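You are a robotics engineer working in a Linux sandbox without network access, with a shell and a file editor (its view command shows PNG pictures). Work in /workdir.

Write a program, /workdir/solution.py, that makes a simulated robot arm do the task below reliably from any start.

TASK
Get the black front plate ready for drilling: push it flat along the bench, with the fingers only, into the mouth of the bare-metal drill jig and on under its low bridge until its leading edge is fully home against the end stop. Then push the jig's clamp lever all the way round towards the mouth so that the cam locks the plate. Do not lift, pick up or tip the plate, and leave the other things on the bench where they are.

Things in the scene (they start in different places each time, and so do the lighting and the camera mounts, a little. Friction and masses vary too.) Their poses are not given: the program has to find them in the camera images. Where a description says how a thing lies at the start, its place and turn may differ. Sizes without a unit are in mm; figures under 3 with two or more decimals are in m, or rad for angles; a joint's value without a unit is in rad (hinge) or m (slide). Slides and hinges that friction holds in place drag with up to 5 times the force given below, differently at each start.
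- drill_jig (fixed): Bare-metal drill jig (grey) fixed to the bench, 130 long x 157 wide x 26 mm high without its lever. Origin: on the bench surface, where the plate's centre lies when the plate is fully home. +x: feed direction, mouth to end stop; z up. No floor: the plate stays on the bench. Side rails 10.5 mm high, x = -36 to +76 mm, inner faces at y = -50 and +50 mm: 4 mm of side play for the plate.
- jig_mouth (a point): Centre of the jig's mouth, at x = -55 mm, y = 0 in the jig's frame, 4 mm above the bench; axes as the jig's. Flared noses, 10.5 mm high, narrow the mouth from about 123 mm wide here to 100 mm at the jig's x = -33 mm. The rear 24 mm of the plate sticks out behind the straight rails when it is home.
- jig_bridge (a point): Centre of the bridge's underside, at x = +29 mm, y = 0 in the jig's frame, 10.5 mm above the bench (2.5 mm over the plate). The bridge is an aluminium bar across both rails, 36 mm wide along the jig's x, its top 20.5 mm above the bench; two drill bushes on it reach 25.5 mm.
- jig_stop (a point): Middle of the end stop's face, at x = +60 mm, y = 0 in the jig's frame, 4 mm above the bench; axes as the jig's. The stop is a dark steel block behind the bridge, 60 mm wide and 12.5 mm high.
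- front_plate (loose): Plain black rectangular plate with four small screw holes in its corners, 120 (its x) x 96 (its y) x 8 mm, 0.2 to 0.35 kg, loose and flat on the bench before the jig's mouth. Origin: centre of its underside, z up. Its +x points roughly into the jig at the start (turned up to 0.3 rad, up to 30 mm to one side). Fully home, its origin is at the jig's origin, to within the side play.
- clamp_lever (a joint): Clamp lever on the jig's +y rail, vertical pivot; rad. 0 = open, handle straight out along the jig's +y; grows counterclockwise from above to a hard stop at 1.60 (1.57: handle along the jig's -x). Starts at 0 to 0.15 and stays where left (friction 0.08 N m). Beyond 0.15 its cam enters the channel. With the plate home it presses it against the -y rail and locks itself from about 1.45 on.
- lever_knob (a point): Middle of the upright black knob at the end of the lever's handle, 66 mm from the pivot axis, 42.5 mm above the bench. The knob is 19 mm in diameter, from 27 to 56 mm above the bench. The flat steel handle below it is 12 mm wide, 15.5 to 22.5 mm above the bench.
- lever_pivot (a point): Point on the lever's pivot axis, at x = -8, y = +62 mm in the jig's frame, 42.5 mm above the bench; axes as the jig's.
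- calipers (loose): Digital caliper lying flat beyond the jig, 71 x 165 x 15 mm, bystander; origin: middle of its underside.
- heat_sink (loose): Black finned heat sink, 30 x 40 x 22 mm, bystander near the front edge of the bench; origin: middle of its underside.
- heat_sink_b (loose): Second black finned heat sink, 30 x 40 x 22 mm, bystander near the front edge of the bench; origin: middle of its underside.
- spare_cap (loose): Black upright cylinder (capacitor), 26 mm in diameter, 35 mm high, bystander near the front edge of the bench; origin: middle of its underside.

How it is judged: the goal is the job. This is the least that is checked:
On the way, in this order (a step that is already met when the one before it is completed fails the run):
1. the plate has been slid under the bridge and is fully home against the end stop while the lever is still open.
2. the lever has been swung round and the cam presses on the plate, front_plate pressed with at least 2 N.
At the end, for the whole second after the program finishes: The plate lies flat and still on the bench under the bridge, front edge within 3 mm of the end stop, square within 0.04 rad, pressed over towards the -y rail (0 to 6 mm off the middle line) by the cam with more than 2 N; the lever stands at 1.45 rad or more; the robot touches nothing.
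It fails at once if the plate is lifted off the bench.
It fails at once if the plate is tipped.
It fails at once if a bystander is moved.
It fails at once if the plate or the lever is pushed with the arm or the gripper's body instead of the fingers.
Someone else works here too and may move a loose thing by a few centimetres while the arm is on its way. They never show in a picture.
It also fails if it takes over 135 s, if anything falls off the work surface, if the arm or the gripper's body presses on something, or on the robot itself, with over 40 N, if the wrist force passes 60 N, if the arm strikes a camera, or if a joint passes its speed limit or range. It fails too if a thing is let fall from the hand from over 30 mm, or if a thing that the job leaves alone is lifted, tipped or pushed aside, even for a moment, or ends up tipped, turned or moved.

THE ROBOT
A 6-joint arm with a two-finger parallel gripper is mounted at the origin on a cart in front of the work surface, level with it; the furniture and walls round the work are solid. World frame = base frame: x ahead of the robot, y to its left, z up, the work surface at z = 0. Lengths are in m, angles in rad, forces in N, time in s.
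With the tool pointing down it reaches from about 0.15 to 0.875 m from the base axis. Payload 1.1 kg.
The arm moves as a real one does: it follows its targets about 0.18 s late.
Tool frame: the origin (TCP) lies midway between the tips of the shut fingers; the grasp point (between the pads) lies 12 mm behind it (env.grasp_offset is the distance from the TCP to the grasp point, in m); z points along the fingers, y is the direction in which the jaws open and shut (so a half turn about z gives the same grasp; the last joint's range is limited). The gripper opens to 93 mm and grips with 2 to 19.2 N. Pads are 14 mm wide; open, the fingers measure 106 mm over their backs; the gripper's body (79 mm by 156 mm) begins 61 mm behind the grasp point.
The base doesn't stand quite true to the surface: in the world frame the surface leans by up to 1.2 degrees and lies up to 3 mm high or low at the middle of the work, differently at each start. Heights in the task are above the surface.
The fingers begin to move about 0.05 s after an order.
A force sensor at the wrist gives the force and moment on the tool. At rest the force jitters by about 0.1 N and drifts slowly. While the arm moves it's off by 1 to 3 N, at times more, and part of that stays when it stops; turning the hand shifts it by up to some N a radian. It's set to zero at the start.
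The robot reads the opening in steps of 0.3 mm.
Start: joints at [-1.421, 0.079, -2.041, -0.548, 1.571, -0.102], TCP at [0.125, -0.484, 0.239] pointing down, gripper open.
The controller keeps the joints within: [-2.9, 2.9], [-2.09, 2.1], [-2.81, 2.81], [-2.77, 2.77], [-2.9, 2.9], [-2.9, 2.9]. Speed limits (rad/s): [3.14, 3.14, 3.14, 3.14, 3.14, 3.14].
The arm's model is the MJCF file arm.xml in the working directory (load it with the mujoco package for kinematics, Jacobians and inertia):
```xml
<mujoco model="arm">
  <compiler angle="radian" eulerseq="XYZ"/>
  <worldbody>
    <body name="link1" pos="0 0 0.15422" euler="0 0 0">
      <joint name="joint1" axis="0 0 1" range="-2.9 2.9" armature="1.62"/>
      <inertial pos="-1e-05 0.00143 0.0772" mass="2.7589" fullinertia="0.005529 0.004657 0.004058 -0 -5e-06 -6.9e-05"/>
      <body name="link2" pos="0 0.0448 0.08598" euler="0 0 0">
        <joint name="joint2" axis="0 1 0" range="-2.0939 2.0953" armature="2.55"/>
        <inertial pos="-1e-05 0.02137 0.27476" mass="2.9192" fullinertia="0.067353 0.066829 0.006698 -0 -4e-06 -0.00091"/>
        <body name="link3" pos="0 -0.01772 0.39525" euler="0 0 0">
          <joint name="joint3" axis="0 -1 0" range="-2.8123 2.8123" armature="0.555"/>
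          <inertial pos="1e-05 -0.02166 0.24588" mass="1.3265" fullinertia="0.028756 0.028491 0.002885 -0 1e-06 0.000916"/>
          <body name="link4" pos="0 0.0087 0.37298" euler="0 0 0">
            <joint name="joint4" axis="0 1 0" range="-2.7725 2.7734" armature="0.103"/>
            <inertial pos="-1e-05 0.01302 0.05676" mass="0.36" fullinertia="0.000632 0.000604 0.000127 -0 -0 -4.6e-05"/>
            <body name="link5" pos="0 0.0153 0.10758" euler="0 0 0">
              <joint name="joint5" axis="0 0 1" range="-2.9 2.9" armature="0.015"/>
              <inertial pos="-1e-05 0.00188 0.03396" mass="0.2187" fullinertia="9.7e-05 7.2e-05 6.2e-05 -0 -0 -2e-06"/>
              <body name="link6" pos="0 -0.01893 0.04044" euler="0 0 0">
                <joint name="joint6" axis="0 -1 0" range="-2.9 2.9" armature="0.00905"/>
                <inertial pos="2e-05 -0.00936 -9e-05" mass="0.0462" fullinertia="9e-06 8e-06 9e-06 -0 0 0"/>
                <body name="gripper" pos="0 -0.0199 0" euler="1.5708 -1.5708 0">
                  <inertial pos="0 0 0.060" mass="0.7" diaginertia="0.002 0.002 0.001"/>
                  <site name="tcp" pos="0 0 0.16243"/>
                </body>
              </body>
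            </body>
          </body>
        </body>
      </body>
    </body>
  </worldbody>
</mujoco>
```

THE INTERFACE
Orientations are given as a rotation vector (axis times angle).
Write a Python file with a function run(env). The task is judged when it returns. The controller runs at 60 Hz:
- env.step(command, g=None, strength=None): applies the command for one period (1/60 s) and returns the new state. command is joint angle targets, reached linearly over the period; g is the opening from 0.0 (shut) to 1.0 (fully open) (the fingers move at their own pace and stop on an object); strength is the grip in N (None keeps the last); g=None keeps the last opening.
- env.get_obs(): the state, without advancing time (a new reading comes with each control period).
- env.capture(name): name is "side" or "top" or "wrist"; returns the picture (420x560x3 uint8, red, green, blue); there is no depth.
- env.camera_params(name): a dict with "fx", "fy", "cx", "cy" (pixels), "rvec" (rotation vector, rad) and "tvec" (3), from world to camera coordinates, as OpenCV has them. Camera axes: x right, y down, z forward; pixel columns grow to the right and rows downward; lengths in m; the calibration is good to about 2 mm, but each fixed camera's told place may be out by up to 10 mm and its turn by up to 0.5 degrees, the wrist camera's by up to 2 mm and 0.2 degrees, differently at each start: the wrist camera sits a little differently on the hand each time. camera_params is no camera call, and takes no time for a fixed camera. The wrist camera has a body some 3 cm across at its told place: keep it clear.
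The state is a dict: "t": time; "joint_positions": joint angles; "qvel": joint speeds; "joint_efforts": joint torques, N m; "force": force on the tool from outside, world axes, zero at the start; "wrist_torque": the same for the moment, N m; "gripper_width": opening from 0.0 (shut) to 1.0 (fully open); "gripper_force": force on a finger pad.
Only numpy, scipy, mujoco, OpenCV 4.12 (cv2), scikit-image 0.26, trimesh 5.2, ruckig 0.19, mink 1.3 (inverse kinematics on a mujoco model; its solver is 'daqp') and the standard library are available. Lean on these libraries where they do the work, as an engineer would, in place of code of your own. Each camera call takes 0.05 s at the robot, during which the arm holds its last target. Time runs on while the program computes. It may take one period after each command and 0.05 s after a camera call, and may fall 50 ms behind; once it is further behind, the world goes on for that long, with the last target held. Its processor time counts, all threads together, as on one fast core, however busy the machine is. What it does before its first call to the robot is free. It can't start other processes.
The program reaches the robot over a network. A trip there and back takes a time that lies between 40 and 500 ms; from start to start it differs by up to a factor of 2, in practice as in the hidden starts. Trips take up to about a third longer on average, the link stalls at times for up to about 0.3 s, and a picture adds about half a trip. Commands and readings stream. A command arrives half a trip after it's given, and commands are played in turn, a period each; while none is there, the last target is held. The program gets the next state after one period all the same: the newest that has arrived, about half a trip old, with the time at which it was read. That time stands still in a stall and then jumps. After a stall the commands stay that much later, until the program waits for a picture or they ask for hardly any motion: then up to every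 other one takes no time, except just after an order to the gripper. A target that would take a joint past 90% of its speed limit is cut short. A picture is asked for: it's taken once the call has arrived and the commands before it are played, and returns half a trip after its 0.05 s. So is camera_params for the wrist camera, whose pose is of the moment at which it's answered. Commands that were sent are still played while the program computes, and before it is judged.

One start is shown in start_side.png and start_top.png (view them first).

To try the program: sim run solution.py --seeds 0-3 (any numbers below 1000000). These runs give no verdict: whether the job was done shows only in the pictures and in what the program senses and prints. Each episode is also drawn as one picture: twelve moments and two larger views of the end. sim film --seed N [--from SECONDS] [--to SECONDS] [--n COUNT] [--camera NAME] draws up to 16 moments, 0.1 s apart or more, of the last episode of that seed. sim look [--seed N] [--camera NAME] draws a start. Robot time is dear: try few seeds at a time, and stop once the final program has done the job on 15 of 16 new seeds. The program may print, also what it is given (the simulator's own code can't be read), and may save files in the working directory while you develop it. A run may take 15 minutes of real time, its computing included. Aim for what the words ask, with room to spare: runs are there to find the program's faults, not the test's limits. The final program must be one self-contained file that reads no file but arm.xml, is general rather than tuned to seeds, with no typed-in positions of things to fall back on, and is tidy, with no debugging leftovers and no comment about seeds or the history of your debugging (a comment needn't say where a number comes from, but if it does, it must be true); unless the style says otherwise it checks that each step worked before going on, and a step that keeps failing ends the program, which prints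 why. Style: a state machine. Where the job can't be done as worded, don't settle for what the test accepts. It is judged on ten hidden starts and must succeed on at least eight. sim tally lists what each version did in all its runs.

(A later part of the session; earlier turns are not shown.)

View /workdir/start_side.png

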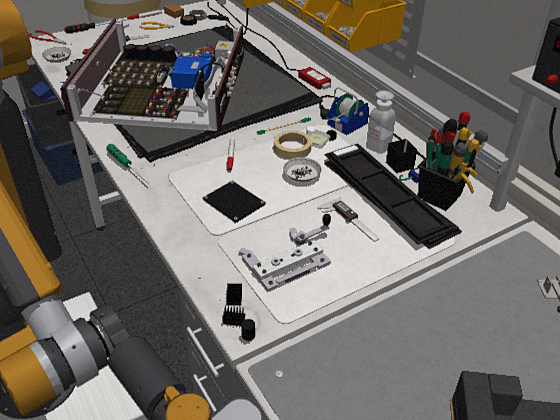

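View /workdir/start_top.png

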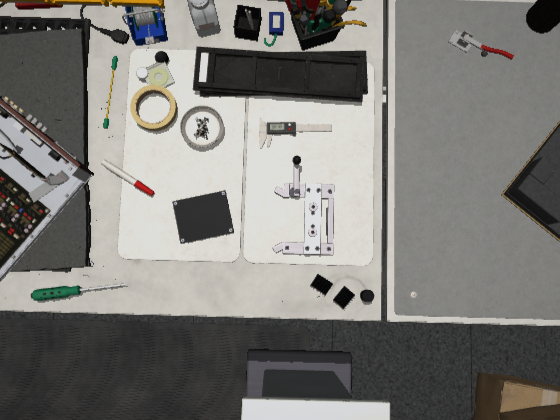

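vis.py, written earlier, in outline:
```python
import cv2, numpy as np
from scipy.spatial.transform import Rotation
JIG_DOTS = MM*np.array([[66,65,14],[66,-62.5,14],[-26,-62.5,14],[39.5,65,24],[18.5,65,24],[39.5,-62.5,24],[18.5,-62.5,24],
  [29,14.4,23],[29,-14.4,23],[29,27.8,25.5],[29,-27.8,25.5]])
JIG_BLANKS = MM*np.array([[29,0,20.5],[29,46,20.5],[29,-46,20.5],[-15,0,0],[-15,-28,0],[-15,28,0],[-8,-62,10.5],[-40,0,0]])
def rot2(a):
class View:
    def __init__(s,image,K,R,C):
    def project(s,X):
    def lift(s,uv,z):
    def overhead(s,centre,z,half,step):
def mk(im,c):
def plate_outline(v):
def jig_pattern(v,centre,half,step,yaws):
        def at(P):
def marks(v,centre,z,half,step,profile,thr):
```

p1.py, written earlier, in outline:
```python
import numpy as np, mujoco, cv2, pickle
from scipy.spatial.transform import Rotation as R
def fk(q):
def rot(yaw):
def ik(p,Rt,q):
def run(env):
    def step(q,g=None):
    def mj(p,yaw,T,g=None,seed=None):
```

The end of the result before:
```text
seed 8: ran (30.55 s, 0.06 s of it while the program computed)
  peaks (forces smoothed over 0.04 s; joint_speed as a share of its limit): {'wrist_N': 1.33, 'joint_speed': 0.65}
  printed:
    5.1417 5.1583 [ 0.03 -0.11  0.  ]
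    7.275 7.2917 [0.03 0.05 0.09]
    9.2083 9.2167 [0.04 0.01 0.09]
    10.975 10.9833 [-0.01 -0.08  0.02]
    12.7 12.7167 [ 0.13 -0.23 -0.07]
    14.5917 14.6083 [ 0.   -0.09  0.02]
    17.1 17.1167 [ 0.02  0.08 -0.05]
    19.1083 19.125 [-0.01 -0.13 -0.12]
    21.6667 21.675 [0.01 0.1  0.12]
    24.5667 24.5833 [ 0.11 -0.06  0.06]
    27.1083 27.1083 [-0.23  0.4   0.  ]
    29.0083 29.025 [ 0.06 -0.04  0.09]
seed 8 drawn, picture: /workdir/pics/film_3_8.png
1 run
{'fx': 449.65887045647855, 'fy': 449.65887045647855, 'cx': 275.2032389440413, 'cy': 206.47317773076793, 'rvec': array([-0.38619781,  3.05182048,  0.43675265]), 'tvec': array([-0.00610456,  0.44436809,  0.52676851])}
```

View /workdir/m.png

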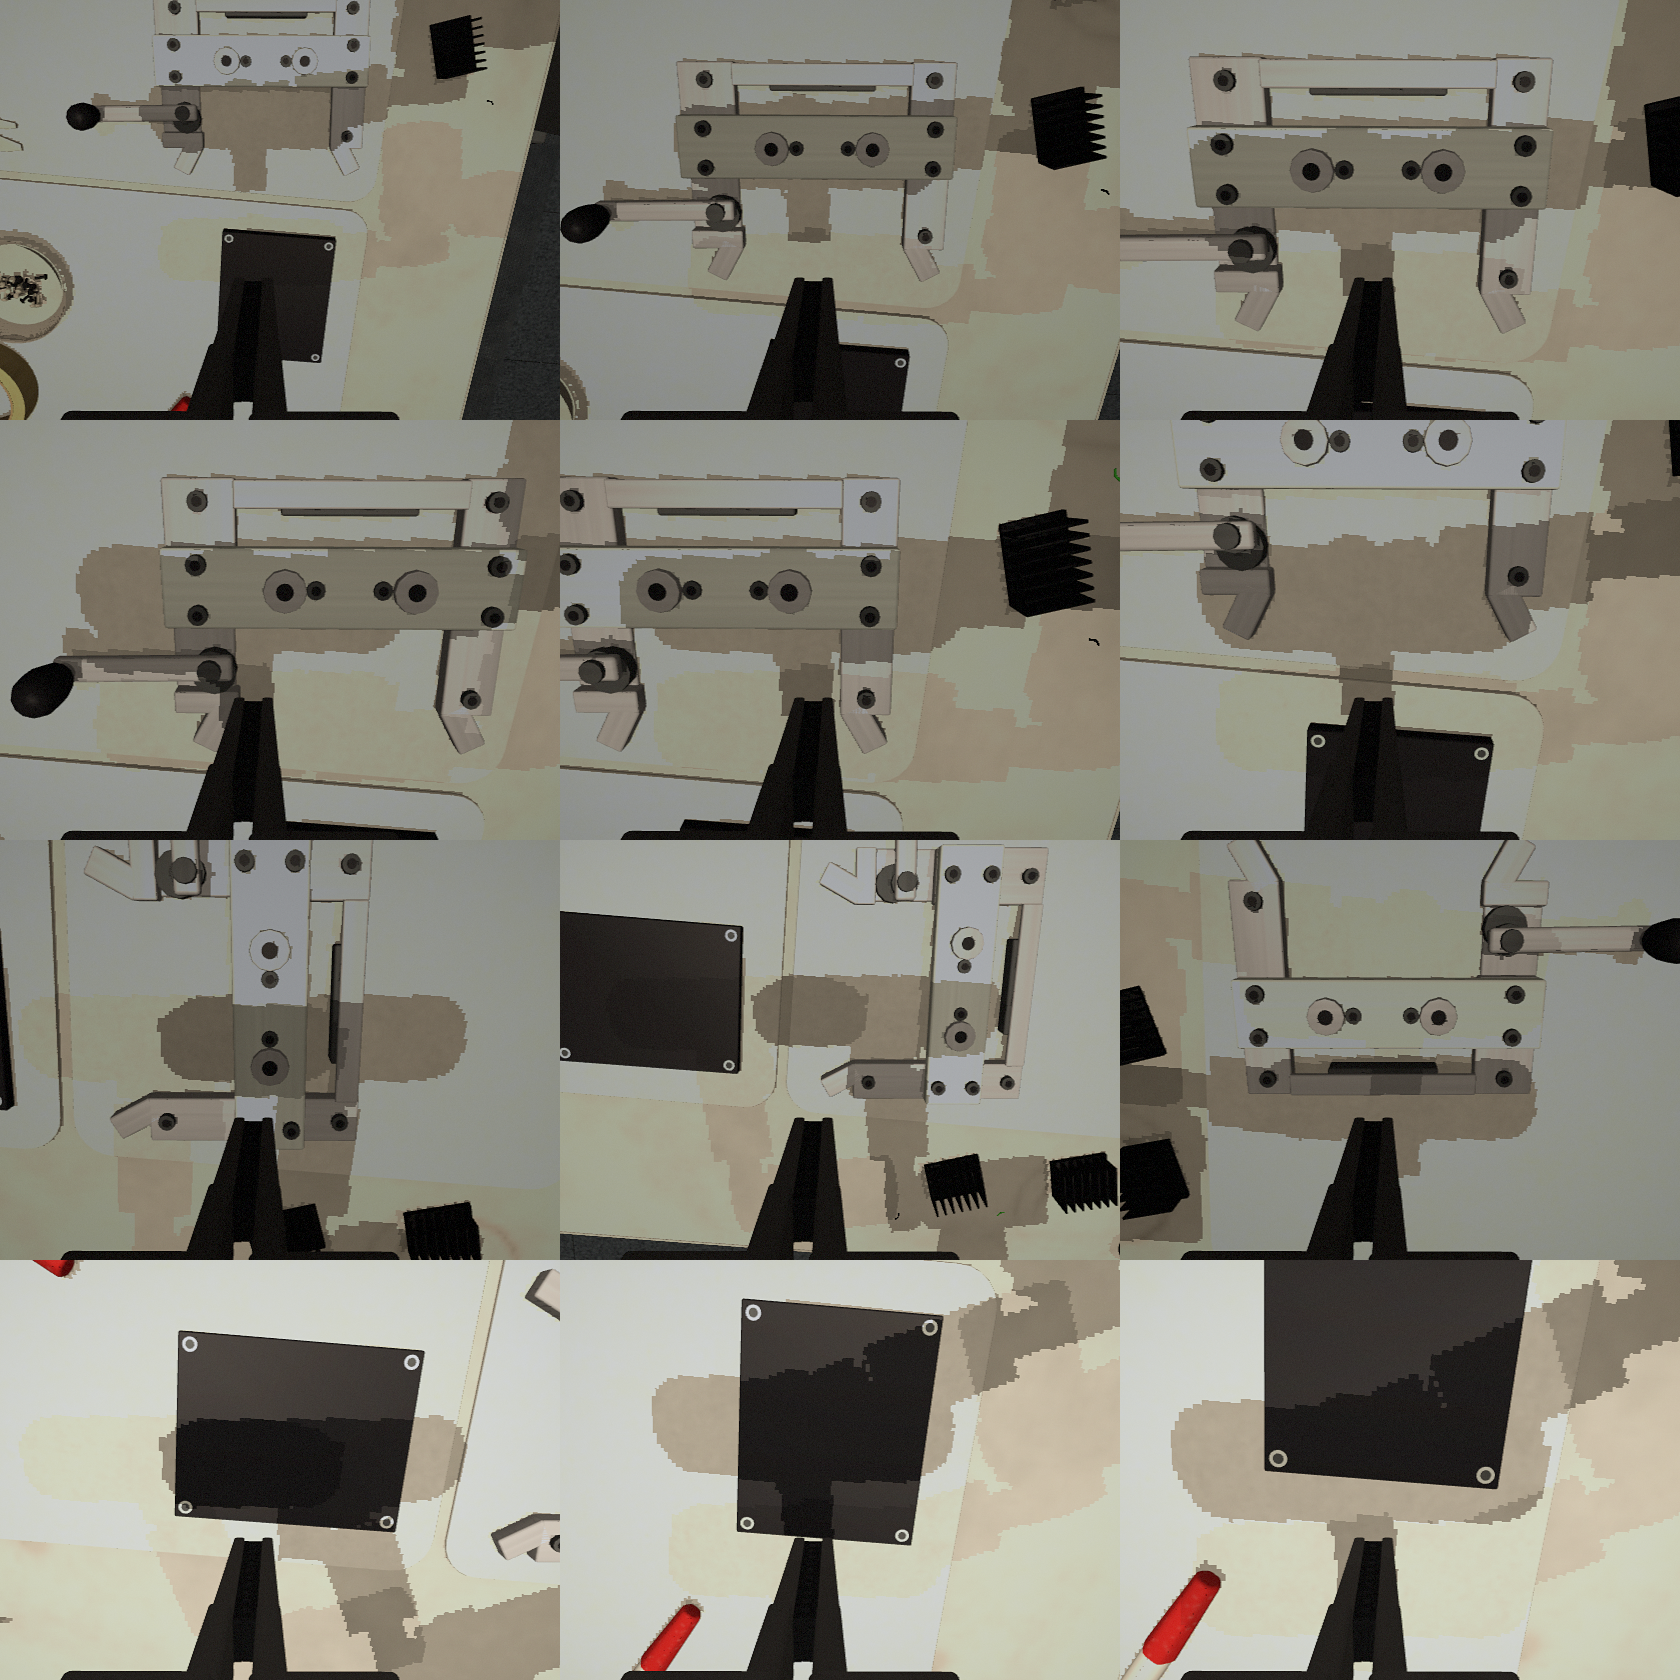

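```bash
cd /workdir; cat > cal2.py <<'E'
from vis import *; import pickle
from p1 import fk
from scipy.optimize import least_squares
np.set_printoptions(precision=2,suppress=True,linewidth=150)
shots,cw,q0,p,j=pickle.load(open('dat/p2.pkl','rb'))
v0=mk(shots[0][0],cw); P,Rt=fk(q0); Rhe=Rt.T@v0.R; the=Rt.T@(v0.C-P); print(the*1000)
obs=[]; poses=[]
p[2]=j[2]+(p[2]-j[2]+np.pi/2)%np.pi-np.pi/2
for k,(im,q,t,o) in enumerate(shots):
    P,Rt=fk(t['joint_positions']); poses.append((P,Rt)); v=View(im,v0.K,Rt@Rhe,P+Rt@the)
    if k==0 or k==1: sc,j=jig_pattern(v,j[:2],.025,.001,j[2]+np.arange(-.1,.1,.01)); print(sc,j)
    s=''
    for i,X in enumerate(np.r_[place(j,JIG_DOTS),place(p,RINGS)]):
        u=v.project(X)
        if not(8<u[0]<552 and 8<u[1]<412): continue
        m=marks(v,X[:2],X[2],.005 if i<11 else .02,.00025,PROF[i] if i<11 else RING,.5)
        if len(m):
            m=m[m[:,3].argmax()]; s+=f' {i}:{m[3]:.2f}'
            if m[3]>.7: obs.append((k,i,v.project(m[:3])))
        else: s+=f' {i}:--'
    print(k,s)
kk=np.array([o[0] for o in obs]);ii=np.array([o[1] for o in obs]);uv=np.array([o[2] for o in obs])
Ps=np.array([a for a,b in poses])[kk];Rs=np.array([b for a,b in poses])[kk]
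def res(x,mask):
    e=x[:11]*mask; X=x[11:].reshape(-1,3)[ii]
    Xc=(np.einsum('ni,nij->nj',X-Ps,Rs)-the-e[:3])@(Rhe@Rotation.from_rotvec(e[3:6]).as_matrix())
    n=Xc[:,:2]/Xc[:,2:]; n=n*(1+e[9]*(n**2).sum(1))[:,None]
    return np.r_[(n*v0.K[0,0]*(1+e[6])+v0.K[:2,2]+e[7:9]*1000-uv).ravel(),x[:11]*.1,x[2]*100]
for mask in ([0]*11,[1]*6+[0]*5,[1]*7+[0]*4,[1]*9+[0]*2,[1]*10+[0]):
    r=least_squares(res,np.r_[np.zeros(11),np.r_[place(j,JIG_DOTS),place(p,RINGS)].ravel()],args=(np.array(mask),),loss='soft_l1',f_scale=.3,x_scale=.001)
    print(np.sqrt(np.mean(r.fun**2)).round(3),np.abs(r.fun).max().round(2),r.x[:11]*1000)
    X=r.x[11:].reshape(-1,3)*1000
    if sum(mask) in(6,10):
        ey=X[3]+X[4]-X[5]-X[6]; ey/=np.linalg.norm(ey); ez=np.cross(X[1]-X[2],ey); ez/=np.linalg.norm(ez); ex=np.cross(ey,ez)
        Rj=np.c_[ex,ey,ez]; O=(X[9]+X[10])/2-Rj@[29,0,25.5]; print(O,ez*1000); print((X-O)@Rj); print(np.linalg.norm(X[11:,None]-X[11:],axis=2))
E
python cal2.py
```

```text
[  74.3     6.6  -142.71]
0.9925398 [ 0.53  0.09 -1.49]
0  2:0.70 3:0.93 4:0.91 5:0.83 6:0.91 7:0.87 8:0.92 9:0.97 10:0.98 11:0.94 12:0.94 13:-- 14:0.93
0.99124813 [ 0.54  0.09 -1.49]
1  0:0.91 1:0.87 2:0.82 3:0.92 4:0.92 5:0.92 6:0.91 7:0.92 8:0.92 9:0.98 10:0.99 11:-- 12:0.95
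2  0:0.93 1:0.88 2:0.83 3:0.80 4:0.94 5:0.93 6:0.93 7:0.95 8:0.95 9:0.98 10:0.98 11:--
3  0:0.89 1:0.89 2:0.88 3:0.79 4:0.93 5:0.76 6:0.92 7:0.94 8:0.94 9:0.98 10:0.98 11:--
4  0:0.92 1:0.88 2:0.81 4:0.94 5:0.82 6:0.91 7:0.95 8:0.95 9:0.98 10:0.99 11:--
5  2:0.93 4:0.93 6:0.88 7:0.91 8:0.90 9:0.98 10:0.98 11:0.96 12:0.96
6  0:0.89 1:0.90 2:0.87 3:0.91 4:0.91 5:0.92 6:-- 7:0.89 8:0.91 9:0.98 10:0.97
7  0:0.91 1:0.93 2:0.92 3:0.92 4:0.92 5:0.89 6:0.92 7:0.91 8:0.91 9:0.98 10:0.98 11:0.96 12:0.95 14:0.76
8  0:0.90 1:0.91 2:0.80 3:0.93 4:0.92 5:0.87 6:0.86 7:0.90 8:0.92 9:0.97 10:0.98
9  11:0.97 12:0.94 13:0.97 14:0.90
10  11:0.97 12:0.93 13:0.97 14:0.97
11  13:0.97 14:0.97
1.205 3.56 [0. 0. 0. 0. 0. 0. 0. 0. 0. 0. 0.]
0.227 1.5 [-1.05  0.88  0.08  2.24  0.54 -5.28  0.    0.    0.   -0.   -0.  ]
[534.4  92.   -0.1] [  9.11  -0.62 999.96]
[[  66.08   66.17   14.3 ]
 [  66.1   -62.56   14.31]
 [ -26.02  -62.6    14.31]
 [  39.95   66.1    24.38]
 [  17.99   66.12   24.41]
 [  39.95  -62.63   24.3 ]
 [  17.99  -62.61   24.48]
 [  29.     14.54   22.33]
 [  28.99  -14.53   22.41]
 [  29.01   28.05   25.5 ]
 [  28.99  -28.05   25.5 ]
 [-111.93   31.58    8.69]
 [-118.32  -52.12    8.58]
 [-219.46   39.85    7.89]
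 [-225.71  -43.82    8.76]]
[[  0.    83.94 107.85 136.49]
 [ 83.94   0.   136.7  107.71]
 [107.85 136.7    0.    83.9 ]
 [136.49 107.71  83.9    0.  ]]
0.226 1.47 [-1.13  0.93  0.06  1.75  0.31 -5.3  -3.21  0.    0.   -0.   -0.  ]
0.217 1.55 [-1.14  0.99  0.06 -0.51  2.45 -5.13 -2.62  1.14  1.18  0.    0.  ]
0.215 1.54 [-1.12  0.99  0.05 -0.11  2.45 -5.17 -2.65  1.14  1.    2.18 -0.  ]
[534.35  92.03   0.28] [ 10.97  -1.78 999.94]
[[  66.1    66.18   14.33]
 [  66.11  -62.55   14.4 ]
 [ -25.98  -62.54   14.4 ]
 [  39.97   66.1    24.51]
 [  17.99   66.15   24.35]
 [  39.96  -62.64   24.38]
 [  18.    -62.62   24.49]
 [  29.     14.55   22.33]
 [  29.    -14.53   22.43]
 [  29.01   28.06   25.48]
 [  28.99  -28.06   25.52]
 [-111.91   31.69    8.7 ]
 [-118.32  -52.01    8.62]
 [-219.4    39.94    7.78]
 [-225.69  -43.66    8.72]]
[[  0.    83.94 107.8  136.46]
 [ 83.94   0.   136.65 107.69]
 [107.8  136.65   0.    83.85]
 [136.46 107.69  83.85   0.  ]]
```

```bash
cd /workdir; cat > solution.py <<'E'
"""Push the front plate into the drill jig and lock it with the clamp lever.

The top camera finds the jig and the plate roughly. Wrist pictures of the jig's screws
and the plate's holes then fix the jig, the lean of the bench and the wrist camera's
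mount. From there on everything is done in the jig's frame, in which the bench is z = 0.
The plate is pushed with two spread fingers along arcs on which it stays against both.

A planar pose is (x, y, yaw); a hand pose is (x, y, z, yaw) with the fingers pointing down.
"""
from collections import Counter, namedtuple
from enum import Enum, auto
from itertools import permutations, product

import cv2
import mink
import mujoco
import numpy as np
import ruckig
from scipy.optimize import least_squares
from scipy.spatial.transform import Rotation
from skimage.feature import peak_local_max

MM = 1e-3
PERIOD = 1 / 60
TIME_LIMIT = 130.0

# Round marks, as rings of (outer radius in mm, relative brightness).
SOCKET = ((2.1, 0), (3.5, 1))
BUSH = ((3.7, 0), (5.5, 1))
HOLE = ((2.25, 0.4), (3.75, 1), (5.3, 0))
KNOB = ((9.8, 0), (13.0, 1))

# The jig, in its own frame.
JIG_DOTS = MM * np.array([
    [66, 66, 14.4], [66, -62.5, 14.4], [-26, -62.5, 14.4],
    [40, 66, 24.4], [18, 66, 24.4], [40, -62.5, 24.4], [18, -62.5, 24.4],
    [29, 14.5, 22.4], [29, -14.5, 22.4], [29, 28, 25.5], [29, -28, 25.5]])
JIG_DOT_MARKS = [SOCKET] * 9 + [BUSH] * 2
JIG_BLANKS = MM * np.array([
    [29, 0, 20.5], [29, 46, 20.5], [29, -46, 20.5], [-8, -62, 10.5],
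    [-15, 0, 0], [-15, -28, 0], [-15, 28, 0], [-40, 0, 0]])
FUNNEL_X = MM * np.array([-55, -33])
FUNNEL_HALF_WIDTH = MM * np.array([61, 50])
PIVOT = MM * np.array([-8, 62])
LEVER_RADIUS = 66 * MM
LEVER_STOP = 1.60
LEVER_SHUT = 1.55
KNOB_RADIUS = 9.5 * MM
KNOB_HEIGHT = 42 * MM

# The plate, in its own frame.
PLATE_HALF = MM * np.array([60, 48])
PLATE_TOP = 8.3 * MM
PLATE_HOLES = np.array([[x * MM, y * MM, PLATE_TOP] for x in (54, -54) for y in (42, -42)])
PLATE_FACE = np.array([[x * MM, y * MM, PLATE_TOP] for x in (-45, -25, 25, 45) for y in (-30, 30)])
PLATE_SIDES = np.array([[x * MM, y * MM] for x in (-60, -20, 10, 30, 45, 60) for y in (-48, 48)])
HOME_TOLERANCE = 1.0 * MM

# The hand.
FULL_OPENING = 93 * MM
FINGER_HALF_WIDTH = 7 * MM
LANDING_GAP = 4 * MM
PUSH_HEIGHT = 2.5 * MM
HOVER_HEIGHT = 25 * MM
KNOB_PUSH_HEIGHT = 32 * MM
TRAVEL_HEIGHT = 80 * MM
TRAVEL_SPEED = 0.25
CREEP_SPEED = 2.5 * MM

# Pushing. heading: direction of the push in the plate's frame; depth: centre to pushed
# edge; tool_turn: yaw of the hand in the plate's frame; opening: gap between the fingers.
Edge = namedtuple("Edge", "name heading depth tool_turn opening")
REAR = Edge("rear", 0.0, PLATE_HALF[0], 0.0, 70 * MM)
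RIGHT = Edge("right", np.pi / 2, PLATE_HALF[1], np.pi / 2, 88 * MM)
LEFT = Edge("left", -np.pi / 2, PLATE_HALF[1], np.pi / 2, 88 * MM)
MAX_DRIFT = 0.45                                # sideways per forward travel without slip
GATES = MM * np.array([-130, -120, -110, -98])  # places at which to be centred and square
THROAT_PASSED = -80 * MM
SEAT_START = -4 * MM


class StepFailed(Exception):
    """A step did not work; the state machine recovers or gives up."""


# ---------------------------------------------------------------------------- geometry

def wrap(angle):
    return (angle + np.pi) % (2 * np.pi) - np.pi


def rot2(angle):
    c, s = np.cos(angle), np.sin(angle)
    return np.array([[c, -s], [s, c]])


def place(pose, points):
    """Points of a body that stands at a planar pose; heights are kept."""
    out = np.array(points, float)
    out[..., :2] = pose[:2] + out[..., :2] @ rot2(pose[2]).T
    return out


def fit_pose(model, seen):
    """The planar pose that lays the model points best on the seen ones."""
    a, b = model[:, :2], seen[:, :2]
    cov = (a - a.mean(0)).T @ (b - b.mean(0))
    yaw = np.arctan2(cov[0, 1] - cov[1, 0], np.trace(cov))
    return np.r_[b.mean(0) - rot2(yaw) @ a.mean(0), yaw]


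def advance(pose, twist):
    """The pose reached along the arc of a constant body twist (vx, vy, turn)."""
    chord = rot2(pose[2] + twist[2] / 2) @ twist[:2] * np.sinc(twist[2] / (2 * np.pi))
    return pose + np.r_[chord, twist[2]]


def twist_between(start, end):
    turn = end[2] - start[2]
    chord = rot2(-start[2] - turn / 2) @ (end[:2] - start[:2])
    return np.r_[chord / np.sinc(turn / (2 * np.pi)), turn]


def transform(rotvec, shift):
    out = np.eye(4)
    out[:3, :3] = Rotation.from_rotvec(rotvec).as_matrix()
    out[:3, 3] = shift
    return out


def hand_matrix(hand):
    return transform([0, 0, hand[3]], hand[:3]) @ np.diag([1.0, -1.0, -1.0, 1.0])


def camera_matrices(params):
    """Intrinsic matrix, and pose of the camera in the world."""
    intrinsic = np.array([[params["fx"], 0, params["cx"]], [0, params["fy"], params["cy"]], [0, 0, 1]])
    return intrinsic, np.linalg.inv(transform(params["rvec"], params["tvec"]))


# ------------------------------------------------------------------------------ vision

class View:
    """A picture, with the pose of its camera in a frame whose z = 0 is the bench."""

    def __init__(self, image, intrinsic, pose):
        self.gray = cv2.cvtColor(image, cv2.COLOR_RGB2GRAY).astype(np.float32)
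        self.matrix = intrinsic @ pose[:3, :3].T
        self.eye = pose[:3, 3]

    def project(self, points):
        rays = (points - self.eye) @ self.matrix.T
        return rays[..., :2] / rays[..., 2:]

    def lift(self, pixels, z):
        rays = np.c_[pixels, np.ones(len(pixels))] @ np.linalg.inv(self.matrix).T
        return self.eye + rays * ((z - self.eye[2]) / rays[:, 2:])

    def brightness(self, points):
        """Grey values at those of the points that are in the picture."""
        pixels = np.rint(self.project(points)).astype(int)
        pixels = pixels[((pixels >= 0) & (pixels < self.gray.shape[::-1])).all(1)]
        return self.gray[pixels[:, 1], pixels[:, 0]]

    def overhead(self, centre, z, reach, step):
        """The plane at height z as a square grid, and the place of the grid's first cell."""
        n = int(reach / step)
        corner = np.r_[centre[:2] - n * step, z]
        homography = self.matrix @ np.c_[[step, 0, 0], [0, step, 0], corner - self.eye]
        grid = cv2.warpPerspective(self.gray, homography, (2 * n + 1, 2 * n + 1),
                                   flags=cv2.INTER_LINEAR | cv2.WARP_INVERSE_MAP,
                                   borderMode=cv2.BORDER_REPLICATE)
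        return grid, corner[:2]

    def find_marks(self, mark, centre, reach, step, min_match=0.7):
        """Centres of round marks near a point and at its height, best match first."""
        radius = mark[-1][0] * MM
        grid, corner = self.overhead(centre, centre[2], reach + radius, step)
        n = int(radius / step) + 1
        r = np.hypot(*np.mgrid[-n:n + 1, -n:n + 1]) * step
        window = np.clip((radius - r) / step + 0.5, 0, 1)
        window /= window.sum()
        template = np.full_like(r, mark[-1][1])
        for edge, value in mark[-2::-1]:
            template += (value - template) * np.clip((edge - r / MM) * 2 + 0.5, 0, 1)
        template -= (window * template).sum()
        template /= np.sqrt((window * template ** 2).sum())

        grid = grid.astype(float)
        variance = cv2.filter2D(grid ** 2, -1, window) - cv2.filter2D(grid, -1, window) ** 2
        match = cv2.filter2D(grid, -1, window * template) / np.sqrt(np.maximum(variance, 0) + 2)
        found = []
        for row, col in peak_local_max(match, n, min_match, exclude_border=n - 1):
            around = np.array([match[row, col - 1:col + 2], match[row - 1:row + 2, col]])
            fraction = around @ [0.5, 0, -0.5] / (around @ [1, -2, 1] - 1e-12)
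            found.append(np.r_[corner + step * ([col, row] + fraction), centre[2]])
        return np.reshape(found, (-1, 3))


def find_plate_outline(view):
    """Rough pose of the plate, up to a half turn: the dark rectangle of its size."""
    best_error, best = 0.3, None
    for level in np.percentile(view.gray, 90) * np.array([0.3, 0.45, 0.6]):
        mask = cv2.morphologyEx((view.gray < level).astype(np.uint8), cv2.MORPH_OPEN, np.ones((3, 3)))
        for contour in cv2.findContours(mask, cv2.RETR_LIST, cv2.CHAIN_APPROX_NONE)[0]:
            if len(contour) < 80:
                continue
            outline = (view.lift(contour[:, 0], PLATE_TOP)[:, :2] / MM).astype(np.float32)
            centre, size, degrees = cv2.minAreaRect(outline)
            if size[0] < size[1]:
                size, degrees = size[::-1], degrees + 90
            error = (np.abs(np.array(size) * MM / (2 * PLATE_HALF) - 1).sum()
                     + 1 - cv2.contourArea(outline) / max(size[0] * size[1], 1))
            if error < best_error:
                best_error, best = error, np.r_[np.array(centre) * MM, np.radians(degrees)]
    if best is None:
        raise StepFailed("the top camera does not show the plate")
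    return best


def find_jig_pattern(view, centre, reach, step, yaws):
    """Rough pose of the jig: where its pattern of dark dots fits best."""
    height, border = 20 * MM, int(110 * MM / step)
    grid, corner = view.overhead(centre, height, reach + border * step, step)
    smooth = cv2.GaussianBlur(np.log(grid + 10), (0, 0), 1.2 * MM / step)
    disc = cv2.getStructuringElement(cv2.MORPH_ELLIPSE, (2 * int(8 * MM / step) + 1,) * 2)
    dots = np.clip(cv2.morphologyEx(smooth, cv2.MORPH_BLACKHAT, disc) / 0.6, 0, 1)
    dots = cv2.GaussianBlur(dots, (0, 0), MM / step)
    n = len(grid) - 2 * border

    def darkness(points, yaw):
        flat = view.lift(view.project(place(np.r_[centre, yaw], points)), height)
        cells = np.rint((flat[:, :2] - centre) / step).astype(int) + border
        return sum(dots[row:row + n, col:col + n] for col, row in cells) / len(points)

    best_score, best = 0.5, None
    for yaw in yaws:
        _, score, _, cell = cv2.minMaxLoc(darkness(JIG_DOTS, yaw) - darkness(JIG_BLANKS, yaw))
        if score > best_score:
            best_score, best = score, np.r_[corner + step * (np.array(cell) + border), wrap(yaw)]
    if best is None:
        raise StepFailed("the jig is not in the picture")
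    return best


def find_jig_dots(view):
    """The jig's dots (model points) and their pixels, in a view in the rough jig frame."""
    pose = find_jig_pattern(view, np.zeros(2), 45 * MM, MM, np.arange(-0.12, 0.12, 0.01))
    model, seen = [], []
    for dot, mark in zip(JIG_DOTS, JIG_DOT_MARKS):
        found = view.find_marks(mark, place(pose, dot), 4 * MM, 0.25 * MM)
        if len(found):
            model.append(dot)
            seen.append(found[0])
    if len(model) < 7:
        raise StepFailed(f"only {len(model)} of the jig's dots are visible")
    return np.array(model), view.project(np.array(seen))


def find_plate(view, guess, min_holes=2):
    """Pose of the plate, with the holes (model points) and the pixels that it rests on."""
    holes = view.find_marks(HOLE, np.r_[guess[:2], PLATE_TOP], 140 * MM, 0.5 * MM)[:10]
    best_score, best = 0.0, None
    for seen, pair in product(permutations(holes, 2), ((0, 1), (2, 3), (0, 2), (1, 3))):
        seen, model = np.array(seen), PLATE_HOLES[list(pair)]
        pose = fit_pose(model, seen)
        if abs(pose[2]) > 1.2 or np.abs(place(pose, model) - seen).max() > 1.5 * MM:
            continue
        distance = np.linalg.norm(place(pose, PLATE_HOLES)[:, None] - holes, axis=2)
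        matched = distance.min(1) < 3 * MM
        face = view.brightness(place(pose, PLATE_FACE))
        if matched.sum() < min_holes or not len(face):
            continue
        score = matched.sum() - face.mean() / 255
        if score > best_score:
            best_score, best = score, (PLATE_HOLES[matched], holes[distance.argmin(1)[matched]])
    if best is None:
        raise StepFailed("the wrist camera does not show the plate")
    return fit_pose(*best), best[0], view.project(best[1])


def find_lever(view):
    """Angle of the lever, from its knob."""
    for knob in view.find_marks(KNOB, np.r_[PIVOT, KNOB_HEIGHT], 80 * MM, 0.5 * MM, 0.6):
        arm = knob[:2] - PIVOT
        angle = np.arctan2(-arm[0], arm[1])
        if abs(np.linalg.norm(arm) - LEVER_RADIUS) < 3 * MM and -0.1 < angle < LEVER_STOP + 0.1:
            return angle
    raise StepFailed("the wrist camera does not show the lever's knob")


Sighting = namedtuple("Sighting", "tcp model pixels")


def adjust(intrinsic, frame, mount, jig_sightings, plate_sighting, plate):
    """Refine the jig's frame, the camera's mount and the plate's pose together.

    The mount's offset along the fingers cannot be told from the height of the bench with
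    the hand upright, so it is left as it is; touching the bench settles that height.
    """
    def unpack(x):
        return (frame @ transform(x[:3], x[3:6]),
                transform([0, 0, 0], [x[9], x[10], 0]) @ mount @ transform(x[6:9], [0, 0, 0]),
                plate + x[11:])

    def residuals(x):
        new_frame, new_mount, new_plate = unpack(x)
        on_plate = plate_sighting._replace(model=place(new_plate, plate_sighting.model))
        errors = [x[6:9] / 0.004 * 0.3, x[9:11] / (2 * MM) * 0.3]
        for tcp, model, pixels in [*jig_sightings, on_plate]:
            to_camera = np.linalg.inv(tcp @ new_mount) @ new_frame
            rays = (model @ to_camera[:3, :3].T + to_camera[:3, 3]) @ intrinsic.T
            errors.append((rays[:, :2] / rays[:, 2:] - pixels).ravel())
        return np.concatenate(errors)

    start = least_squares(residuals, np.zeros(14), x_scale=MM).x
    fit = least_squares(residuals, start, x_scale=MM, loss="soft_l1", f_scale=0.3)
    error = np.sqrt(np.mean(fit.fun ** 2))
    if error > 1.0:
        raise StepFailed(f"the wrist pictures disagree by {error:.1f} pixels")
    return unpack(fit.x)


# ---------------------------------------------------------------------- push planning

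def push_effort(edge, twist):
    """Under 1 if the plate follows this twist against both fingers without slipping.

    The line of force has to pass between the fingers, both for a plate that rests on its
    corners and for one that rests on its whole face.
    """
    forward, sideways = rot2(-edge.heading) @ twist[:2]
    if forward <= 0:
        return np.inf
    drift, swing = sideways / forward, edge.depth * twist[2] / forward
    offset = edge.depth * max(abs(drift + swing), abs(drift + swing / 3))
    return max(offset / (edge.opening / 2), abs(drift) / MAX_DRIFT)


def intrusion(points):
    """How deep the deepest point lies in the jig's noses or rails; negative if all are clear."""
    x, y = points[:, 0], np.abs(points[:, 1])
    return np.minimum(x - FUNNEL_X[0], y - np.interp(x, FUNNEL_X, FUNNEL_HALF_WIDTH)).max()


def arc_is_clear(plate, twist):
    depths = [intrusion(place(advance(plate, twist * s), PLATE_SIDES)) for s in np.linspace(0, 1, 11)]
    return max(depths[1:]) <= max(depths[0], -1 * MM)


def hand_behind(plate, edge, gap=0.0, aside=0.0):
    """The hand pose that has both fingers at the given gap from an edge of the plate."""
    offset = rot2(edge.heading) @ [-edge.depth - FINGER_HALF_WIDTH - gap, aside]
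    return np.r_[place(plate, offset), PUSH_HEIGHT, plate[2] + edge.tool_turn]


def fingers_are_clear(plate, edge):
    hand = hand_behind(plate, edge, LANDING_GAP)
    reach = edge.opening / 2 + 8 * MM
    corners = [[x, y] for x in (-FINGER_HALF_WIDTH, FINGER_HALF_WIDTH) for y in (-reach, reach)]
    return intrusion(place(hand[[0, 1, 3]], corners)) < -3 * MM


def plan_feed(plate):
    """(effort, twist) of a push from behind that centres and squares the plate in time."""
    best = np.inf, None
    gates = GATES[GATES > plate[0] + 15 * MM]
    for gate in gates if len(gates) else [plate[0] + 25 * MM]:
        twist = twist_between(plate, np.array([gate, 0, 0]))
        effort = push_effort(REAR, twist)
        if effort < min(best[0], 3.0) and arc_is_clear(plate, twist):
            best = effort, twist
            if effort < 0.6:
                break
    return best


def plan_shift(plate, edges):
    """(edge, twist) of the sideways push after which the plate is easiest to feed."""
    options = []
    travels = MM * np.array([6, 10, 15, 20, 25, 30, 36, 42, 50, 60, 72])
    for edge, travel, drift, curvature in product(
            edges, travels, (-0.3, -0.15, 0, 0.15, 0.3), np.linspace(-15, 15, 13)):
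        twist = np.r_[rot2(edge.heading) @ [travel, travel * drift], travel * curvature]
        effort = push_effort(edge, twist)
        if effort < 0.85:
            end = advance(plate, twist)
            gate = np.array([max(GATES[-1], end[0] + 15 * MM), 0, 0])
            later = push_effort(REAR, twist_between(end, gate))
            options.append((later + 0.4 * effort + 2 * travel, edge, twist, end))
    for _, edge, twist, end in sorted(options, key=lambda option: option[0]):
        if fingers_are_clear(plate, edge) and fingers_are_clear(end, edge) and arc_is_clear(plate, twist):
            return edge, twist
    raise StepFailed("there is no way to push the plate into line")


def hand_at_knob(angle, gap=0.0):
    """The hand pose that has the shut fingers behind the knob of a lever at this angle."""
    offset = [KNOB_RADIUS + FINGER_HALF_WIDTH + gap, LEVER_RADIUS]
    return np.r_[place(np.r_[PIVOT, angle], offset), KNOB_PUSH_HEIGHT, angle]


# ------------------------------------------------------------------------------- robot

def progress(length, speed, acceleration):
    """Share of a smooth rest-to-rest move that is done after each control period."""
    length = max(length, 1e-5)
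    request, trajectory = ruckig.InputParameter(1), ruckig.Trajectory(1)
    request.target_position = [length]
    request.max_velocity = [speed]
    request.max_acceleration = [acceleration]
    request.max_jerk = [8 * acceleration]
    ruckig.Ruckig(1).calculate(request, trajectory)
    times = np.arange(PERIOD, trajectory.duration, PERIOD)
    return [trajectory.at_time(t)[0][0] / length for t in times] + [1.0]


class Robot:
    """Moves the hand and takes wrist pictures in the jig's frame."""

    def __init__(self, env):
        self.env = env
        self.arm = mink.Configuration(mujoco.MjModel.from_xml_path("arm.xml"))
        self.task = mink.FrameTask("tcp", "site", position_cost=1.0, orientation_cost=0.3)
        self.limits = [mink.ConfigurationLimit(self.arm.model)]
        self.intrinsic, camera = camera_matrices(env.camera_params("wrist"))
        self.state = env.get_obs()
        self.joints = np.array(self.state["joint_positions"])
        self.mount = np.linalg.inv(self.tcp()) @ camera
        self.frame = np.eye(4)
        self.hand = None
        self.opening = 0.0

    def tcp(self):
        """Measured pose of the tool in the world."""
        self.arm.update(np.array(self.state["joint_positions"]))
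        return self.arm.get_transform_frame_to_world("tcp", "site").as_matrix()

    def measured_hand(self):
        pose = np.linalg.inv(self.frame) @ self.tcp()
        return np.r_[pose[:3, 3], np.arctan2(pose[1, 0], pose[0, 0])]

    def force(self):
        return self.frame[:3, :3].T @ self.state["force"]

    def solve(self, hand, seed):
        self.arm.update(seed)
        self.task.set_target(mink.SE3.from_matrix(self.frame @ hand_matrix(hand)))
        for _ in range(50):
            step = mink.solve_ik(self.arm, [self.task], 1.0, "daqp", damping=1e-6, limits=self.limits)
            self.arm.integrate_inplace(step, 0.3 / max(np.abs(step).max(), 0.3))
            if np.abs(self.task.compute_error(self.arm)).max() < 1e-5:
                return self.arm.q.copy()
        raise StepFailed("the hand cannot reach its target")

    def command(self, joints):
        self.joints = joints
        self.state = self.env.step(joints, self.opening / FULL_OPENING)

    def hold(self, seconds):
        for _ in range(round(seconds / PERIOD)):
            self.command(self.joints)

    def settle(self):
        """Wait until the readings show the arm at its target; return the force there."""
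        for _ in range(20):
            if np.abs(self.state["joint_positions"] - self.joints).max() < 0.002:
                break
            self.hold(0.1)
        return self.force()

    def swing_to(self, hand):
        """A long move, straight in joint space."""
        x, y = (self.frame @ hand_matrix(hand))[:2, 3]
        start = self.joints
        end = self.solve(hand, np.r_[np.arctan2(y, x), start[1:5], 0.0])
        for s in progress(np.abs(end - start).max(), 1.0, 2.0):
            self.command(start + s * (end - start))
        self.hand = np.array(hand, float)

    def follow(self, path, speed, stop=None):
        """Move along path(0..1). Return True if stop() ended the move early.

        The targets run well ahead of the readings, so on a stop they are taken back to
        where the hand was seen, which also takes the load off.
        """
        steps = np.diff([path(s) for s in np.linspace(0, 1, 9)], axis=0).sum(0)
        length = max(np.linalg.norm(steps[:3]), abs(steps[3]) * min(speed / 0.6, 0.2))
        for s in progress(length, speed, 0.8 if stop is None else 0.15):
            hand = path(s)
            self.command(self.solve(hand, self.joints))
            self.hand = hand
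            if stop is not None and stop():
                break
        else:
            for _ in range(0 if stop is None else round(1.2 / PERIOD)):
                self.command(self.joints)
                if stop():
                    break
                if np.abs(self.state["joint_positions"] - self.joints).max() < 0.001:
                    return False
            else:
                return False
        self.contact = self.measured_hand()
        self.move(self.contact)
        return True

    def move(self, hand, speed=TRAVEL_SPEED, stop=None):
        start, end = self.hand, np.array(hand, float)
        return self.follow(lambda s: start + s * (end - start), speed, stop)

    def move_to_height(self, z, speed=TRAVEL_SPEED, stop=None):
        return self.move(np.r_[self.hand[:2], z, self.hand[3]], speed, stop)

    def travel(self, hand):
        """Go to a pose over the top of everything, and arrive with the fingers shut."""
        if self.hand[2] < TRAVEL_HEIGHT:
            self.move_to_height(TRAVEL_HEIGHT)
        self.opening = 0.0
        self.move(np.r_[hand[:2], max(hand[2], TRAVEL_HEIGHT), hand[3]])
        self.move(hand)

    def force_guard(self, limit):
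        """A stop condition: the force has changed by more than the limit from now."""
        start = self.force()
        return lambda: np.linalg.norm(self.force() - start) > limit

    def look(self):
        self.hold(0.4)
        image = self.env.capture("wrist")
        self.state = self.env.get_obs()
        return View(image, self.intrinsic, np.linalg.inv(self.frame) @ self.tcp() @ self.mount)


# ----------------------------------------------------------------------- state machine

class State(Enum):
    OVERVIEW = auto()
    CALIBRATE = auto()
    SURVEY = auto()
    APPROACH = auto()
    LAND = auto()
    SHIFT = auto()
    FEED = auto()
    SEAT = auto()
    INSPECT = auto()
    CLAMP = auto()
    VERIFY = auto()
    DONE = auto()


class Job:
    """One method for each state; it returns the next state or raises StepFailed."""

    MAX_FAILURES = 3

    def __init__(self, env):
        self.env = env
        self.robot = Robot(env)
        self.plate = None
        self.lever = None
        self.edge = None
        self.twist = None
        self.bench_touched = False
        self.blocked_edges = set()

    def run(self):
        # state: (what to do, where to go on if it fails)
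        table = {
            State.OVERVIEW: (self.overview, State.OVERVIEW),
            State.CALIBRATE: (self.calibrate, State.CALIBRATE),
            State.SURVEY: (self.survey, State.SURVEY),
            State.APPROACH: (self.approach, State.SURVEY),
            State.LAND: (self.land, State.SURVEY),
            State.SHIFT: (self.shift, State.SURVEY),
            State.FEED: (self.feed, State.SURVEY),
            State.SEAT: (self.seat, State.SURVEY),
            State.INSPECT: (self.inspect, State.SURVEY),
            State.CLAMP: (self.clamp, State.VERIFY),
            State.VERIFY: (self.verify, State.INSPECT),
        }
        self.failures = Counter()
        state = State.OVERVIEW
        while state is not State.DONE:
            if self.robot.state["t"] > TIME_LIMIT:
                return self.give_up(f"out of time before {state.name}")
            action, fallback = table[state]
            try:
                state = action()
            except StepFailed as failure:
                self.report(f"{state.name} failed: {failure}")
                self.failures[state] += 1
                if self.failures[state] >= self.MAX_FAILURES:
                    return self.give_up(f"{state.name} keeps failing: {failure}")
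                state = fallback
        self.report("done: the plate is home and clamped")

    def report(self, text):
        print(f"{self.robot.state['t']:5.1f} s  {text}")

    def describe_plate(self):
        x, y, yaw = self.plate
        return f"plate at x {x / MM:.1f} mm, y {y / MM:.1f} mm, turned {yaw:.3f} rad"

    def give_up(self, reason):
        self.report(f"giving up: {reason}")
        if self.robot.hand is not None:
            self.robot.move_to_height(max(self.robot.hand[2], TRAVEL_HEIGHT))

    def look_at_plate(self, retries):
        """Look down on the whole plate, from higher up after each failure."""
        x, y, _ = self.plate
        self.robot.travel([x - 25 * MM, y, (125 + 50 * retries) * MM, 0.0])
        return self.robot.look()

    def back_off(self):
        """Draw the fingers back from the plate, so that they cannot lift it as they rise."""
        hand = self.robot.hand
        heading = hand[3] - self.edge.tool_turn + self.edge.heading
        self.robot.move(hand - np.r_[rot2(heading) @ [LANDING_GAP, 0], 0, 0], 30 * MM)

    def push(self, twist, speed, force_limit=10.0):
        """Push the plate along an arc. Return True if it met with resistance."""
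        robot, edge, plate = self.robot, self.edge, self.plate
        stop = robot.force_guard(force_limit)
        aside = (rot2(-plate[2] - edge.heading) @ (robot.hand[:2] - plate[:2]))[1]
        lead_in = robot.hand - hand_behind(plate, edge, aside=aside)
        if np.linalg.norm(lead_in[:2]) > 2 * MM:
            if robot.move(robot.hand - lead_in, 15 * MM, stop):
                return True
            lead_in = np.zeros(4)

        def path(s):
            return hand_behind(advance(plate, twist * s), edge, aside=aside) + lead_in * max(1 - 4 * s, 0)

        self.plate = advance(plate, twist)
        return robot.follow(path, speed, stop)

    def overview(self):
        """Find the plate and the jig roughly with the top camera, and go there."""
        view = View(self.env.capture("top"), *camera_matrices(self.env.camera_params("top")))
        plate = find_plate_outline(view)
        turns = np.arange(-0.7, 0.7, 0.03)
        jig = find_jig_pattern(view, plate[:2], 0.3, 2 * MM, plate[2] + np.r_[turns, turns + np.pi])
        self.plate = np.r_[rot2(-jig[2]) @ (plate[:2] - jig[:2]), wrap(2 * (plate[2] - jig[2])) / 2]
        self.robot.frame = transform([0, 0, jig[2]], [jig[0], jig[1], 0])
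        self.robot.swing_to([20 * MM, 0.0, 240 * MM, np.pi / 2])
        return State.CALIBRATE

    def calibrate(self):
        """Fix the jig's frame and the camera's mount from three wrist pictures."""
        robot, retries = self.robot, self.failures[State.CALIBRATE]
        sightings = []
        for x, y, z, yaw in ((20, -10, 130, np.pi / 2), (-5, 0, 90, 0.0)):
            robot.travel([x * MM, y * MM, (z + 30 * retries) * MM, yaw])
            model, pixels = find_jig_dots(robot.look())
            sightings.append(Sighting(robot.tcp(), model, pixels))
        plate, model, pixels = find_plate(self.look_at_plate(retries), self.plate, min_holes=3)
        robot.frame, robot.mount, self.plate = adjust(
            robot.intrinsic, robot.frame, robot.mount, sightings, Sighting(robot.tcp(), model, pixels), plate)
        robot.hand = robot.measured_hand()
        self.report(f"jig found; {self.describe_plate()}")
        return State.APPROACH

    def survey(self):
        """Find the plate afresh."""
        self.plate = find_plate(self.look_at_plate(self.failures[State.SURVEY]), self.plate)[0]
        self.report(self.describe_plate())
        return State.APPROACH

    def approach(self):
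        """Choose the next push, hover over its start and see that the plate is still there."""
        if self.plate[0] > GATES[-1] or plan_feed(self.plate)[0] < 0.85:
            self.edge = REAR
        else:
            edges = [edge for edge in (LEFT, RIGHT) if edge not in self.blocked_edges]
            self.edge, self.twist = plan_shift(self.plate, edges)
        hand = hand_behind(self.plate, self.edge, LANDING_GAP)
        self.robot.travel(np.r_[hand[:2], HOVER_HEIGHT, hand[3]])
        expected, self.plate = self.plate, find_plate(self.robot.look(), self.plate)[0]
        if np.abs(place(self.plate, PLATE_SIDES) - place(expected, PLATE_SIDES)).max() > 3 * MM:
            self.report(f"the plate has been moved: {self.describe_plate()}")
            return State.APPROACH
        return State.LAND

    def land(self):
        """Lower the spread fingers beside the plate; the first time, feel for the bench."""
        robot = self.robot
        hand = hand_behind(self.plate, self.edge, LANDING_GAP)
        robot.opening = self.edge.opening
        robot.move(np.r_[hand[:2], HOVER_HEIGHT, hand[3]])
        stop = robot.force_guard(3.0)
        if robot.move_to_height(PUSH_HEIGHT if self.bench_touched else 3.5 * MM, 6 * MM, stop):
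            self.blocked_edges.add(self.edge)
            raise StepFailed(f"something is under the fingers at the {self.edge.name} edge")
        if not self.bench_touched:
            if not robot.move_to_height(-5 * MM, CREEP_SPEED, robot.force_guard(2.0)):
                raise StepFailed("the bench is not where it was seen")
            self.report(f"bench felt {robot.contact[2] / MM:.1f} mm above where it was seen")
            robot.shift_bench(robot.contact[2])
            self.bench_touched = True
            robot.move(hand, 30 * MM)
        return State.FEED if self.edge is REAR else State.SHIFT

    def shift(self):
        """Push the plate sideways towards the jig's middle line."""
        self.robot.settle()
        blocked = self.push(self.twist, 15 * MM)
        self.back_off()
        if blocked:
            raise StepFailed("the plate met something on its way sideways")
        self.report(f"pushed on the {self.edge.name} edge")
        return State.SURVEY

    def feed(self):
        """Look at the plate and push it one stretch further towards the stop."""
        try:
            self.plate = find_plate(self.robot.look(), self.plate)[0]
            self.report(self.describe_plate())
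            miss = self.robot.hand - hand_behind(self.plate, REAR)
            if np.linalg.norm(miss[:2]) > 10 * MM or abs(miss[3]) > 0.15:
                raise StepFailed("the plate is no longer in front of the fingers")
            if self.plate[0] > SEAT_START - 3 * MM:
                return State.SEAT
            if self.push(*self.next_stretch()):
                raise StepFailed("the plate is caught")
        except StepFailed:
            self.back_off()
            raise
        return State.FEED

    def next_stretch(self):
        """(twist, speed): steer up to the rails, enter them slowly, then run along them."""
        x = self.plate[0]
        if x > THROAT_PASSED - 3 * MM:
            return twist_between(self.plate, np.array([SEAT_START, 0, 0])), 18 * MM
        if x > GATES[-1] - 8 * MM:
            if intrusion(place(np.r_[THROAT_PASSED, self.plate[1:]], PLATE_SIDES)) > 4 * MM:
                raise StepFailed("the plate is too far out of line to enter the rails")
            return twist_between(self.plate, np.array([THROAT_PASSED, 0, 0])), 6 * MM
        effort, twist = plan_feed(self.plate)
        if effort > 1.4:
            raise StepFailed("the plate cannot be steered into the mouth from here")
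        share = 1 / np.ceil(twist[0] / (40 * MM))
        if advance(self.plate, twist * share)[0] > GATES[-1] + MM:
            share = (GATES[-1] - x) / twist[0]
        return twist * share, 20 * MM

    def seat(self):
        """Creep on until the end stop is felt."""
        felt = self.push(np.array([3 * MM - self.plate[0], 0, 0]), CREEP_SPEED, force_limit=6.0)
        self.back_off()
        if not felt:
            raise StepFailed("the end stop was not felt")
        return State.INSPECT

    def inspect(self):
        """See that the plate is home, and where the lever stands."""
        self.robot.travel(np.r_[MM * np.array([-85, 65, 100]), 0.0])
        view = self.robot.look()
        self.plate, self.lever = find_plate(view, self.plate)[0], find_lever(view)
        self.report(f"{self.describe_plate()}; lever at {self.lever:.3f} rad")
        if self.plate[0] < -HOME_TOLERANCE:
            raise StepFailed("the plate is not home")
        return State.CLAMP

    def clamp(self):
        """Push the knob round with the shut fingers until the lever meets its stop."""
        robot = self.robot
        start, slow = self.lever - 6 * MM / LEVER_RADIUS, LEVER_STOP - 0.2
        hand = hand_at_knob(start)
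        robot.travel(np.r_[hand[:2], 65 * MM, hand[3]])
        robot.settle()
        if robot.move(hand, 15 * MM, robot.force_guard(4.0)):
            raise StepFailed("something is under the fingers beside the knob")

        def sweep(first, last, speed, stop):
            return robot.follow(lambda s: hand_at_knob(first + s * (last - first)), speed, stop)

        stop = robot.force_guard(25.0)
        if start > slow or not sweep(start, slow, 18 * MM, stop):
            sweep(max(start, slow), LEVER_STOP + 0.06, 4 * MM, stop)
        robot.move(robot.hand + np.r_[rot2(robot.hand[3]) @ [10 * MM, 0], 0, 0], 30 * MM)
        return State.VERIFY

    def verify(self):
        """See that the lever is shut and the plate home, square and against the far rail."""
        self.robot.travel(np.r_[MM * np.array([-125, 45, 100]), 0.0])
        view = self.robot.look()
        self.plate, self.lever = find_plate(view, self.plate)[0], find_lever(view)
        self.report(f"{self.describe_plate()}; lever at {self.lever:.3f} rad")
        x, y, yaw = self.plate
        if self.lever < LEVER_SHUT:
            raise StepFailed("the lever is not fully round")
        if x < -2 * HOME_TOLERANCE or y > -MM or abs(yaw) > 0.02:
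            raise StepFailed("the plate is not seated against the stop and the rail")
        return State.DONE


def run(env):
    Job(env).run()
E
python - <<'E'
s=open('solution.py').read()
s=s.replace('''    def solve(self, hand, seed):''','''    def shift_bench(self, height):
        """Raise the frame to a felt bench. The camera's mount is out by as much."""
        self.frame = self.frame @ transform([0, 0, 0], [0, 0, height])
        self.mount = transform([0, 0, 0], [0, 0, -height]) @ self.mount
        self.hand = self.hand - [0, 0, height, 0]

    def solve(self, hand, seed):''').replace('''        self.opening = 0.0

    def tcp''','''        self.contact = None
        self.opening = 0.0

    def tcp''')
open('solution.py','w').write(s)
E
cat > tail.py <<'E'


_run=run
def run(env):
    import pickle,time
    log=[];pics=[];J={}
    class W:
        def __getattr__(s,n): return getattr(env,n)
        def step(s,q,g=None):
            o=env.step(q,g); log.append(np.r_[o['t'],q,o['joint_positions'],o['force'],o['gripper_width']]); return o
        def capture(s,n):
            im=env.capture(n); pics.append((n,im,env.get_obs())); return im
    j=Job(W())
    try: j.run()
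    finally: pickle.dump((np.array(log),pics,j.robot.frame,j.robot.mount,j.robot.intrinsic),open('dat/r_%08x.pkl'%(int(time.time()*10)%2**32),'wb'))
E
cat > t2.py <<'E'
from solution import *
import time
rng=np.random.default_rng(0)
for pert in (0,.04):
    C=Counter(); tm=0
    for k in range(150):
        p=np.array([rng.uniform(-.225,-.155),rng.uniform(-.03,.03),rng.uniform(-.3,.3)]); a=rng.uniform(0,7); p[:2]+=pert*np.array([np.cos(a),np.sin(a)])
        if intrusion(place(p,PLATE_SIDES))>-.002: continue
        p0=p.copy(); n=0
        while plan_feed(p)[0]>=.85 and n<5:
            t=time.time()
            try: e,tw=plan_shift(p,[LEFT,RIGHT])
            except StepFailed: n=9;break
            tm=max(tm,time.time()-t); p=advance(p,tw); n+=1
        C[n]+=1
        if n>1: print(n,p0.round(3),p.round(3))
    print(pert,C,tm)
E
python t2.py
```

```text
0 Counter({0: 129, 1: 21}) 0.3141758441925049
0.04 Counter({0: 85, 1: 64}) 0.3936145305633545
```

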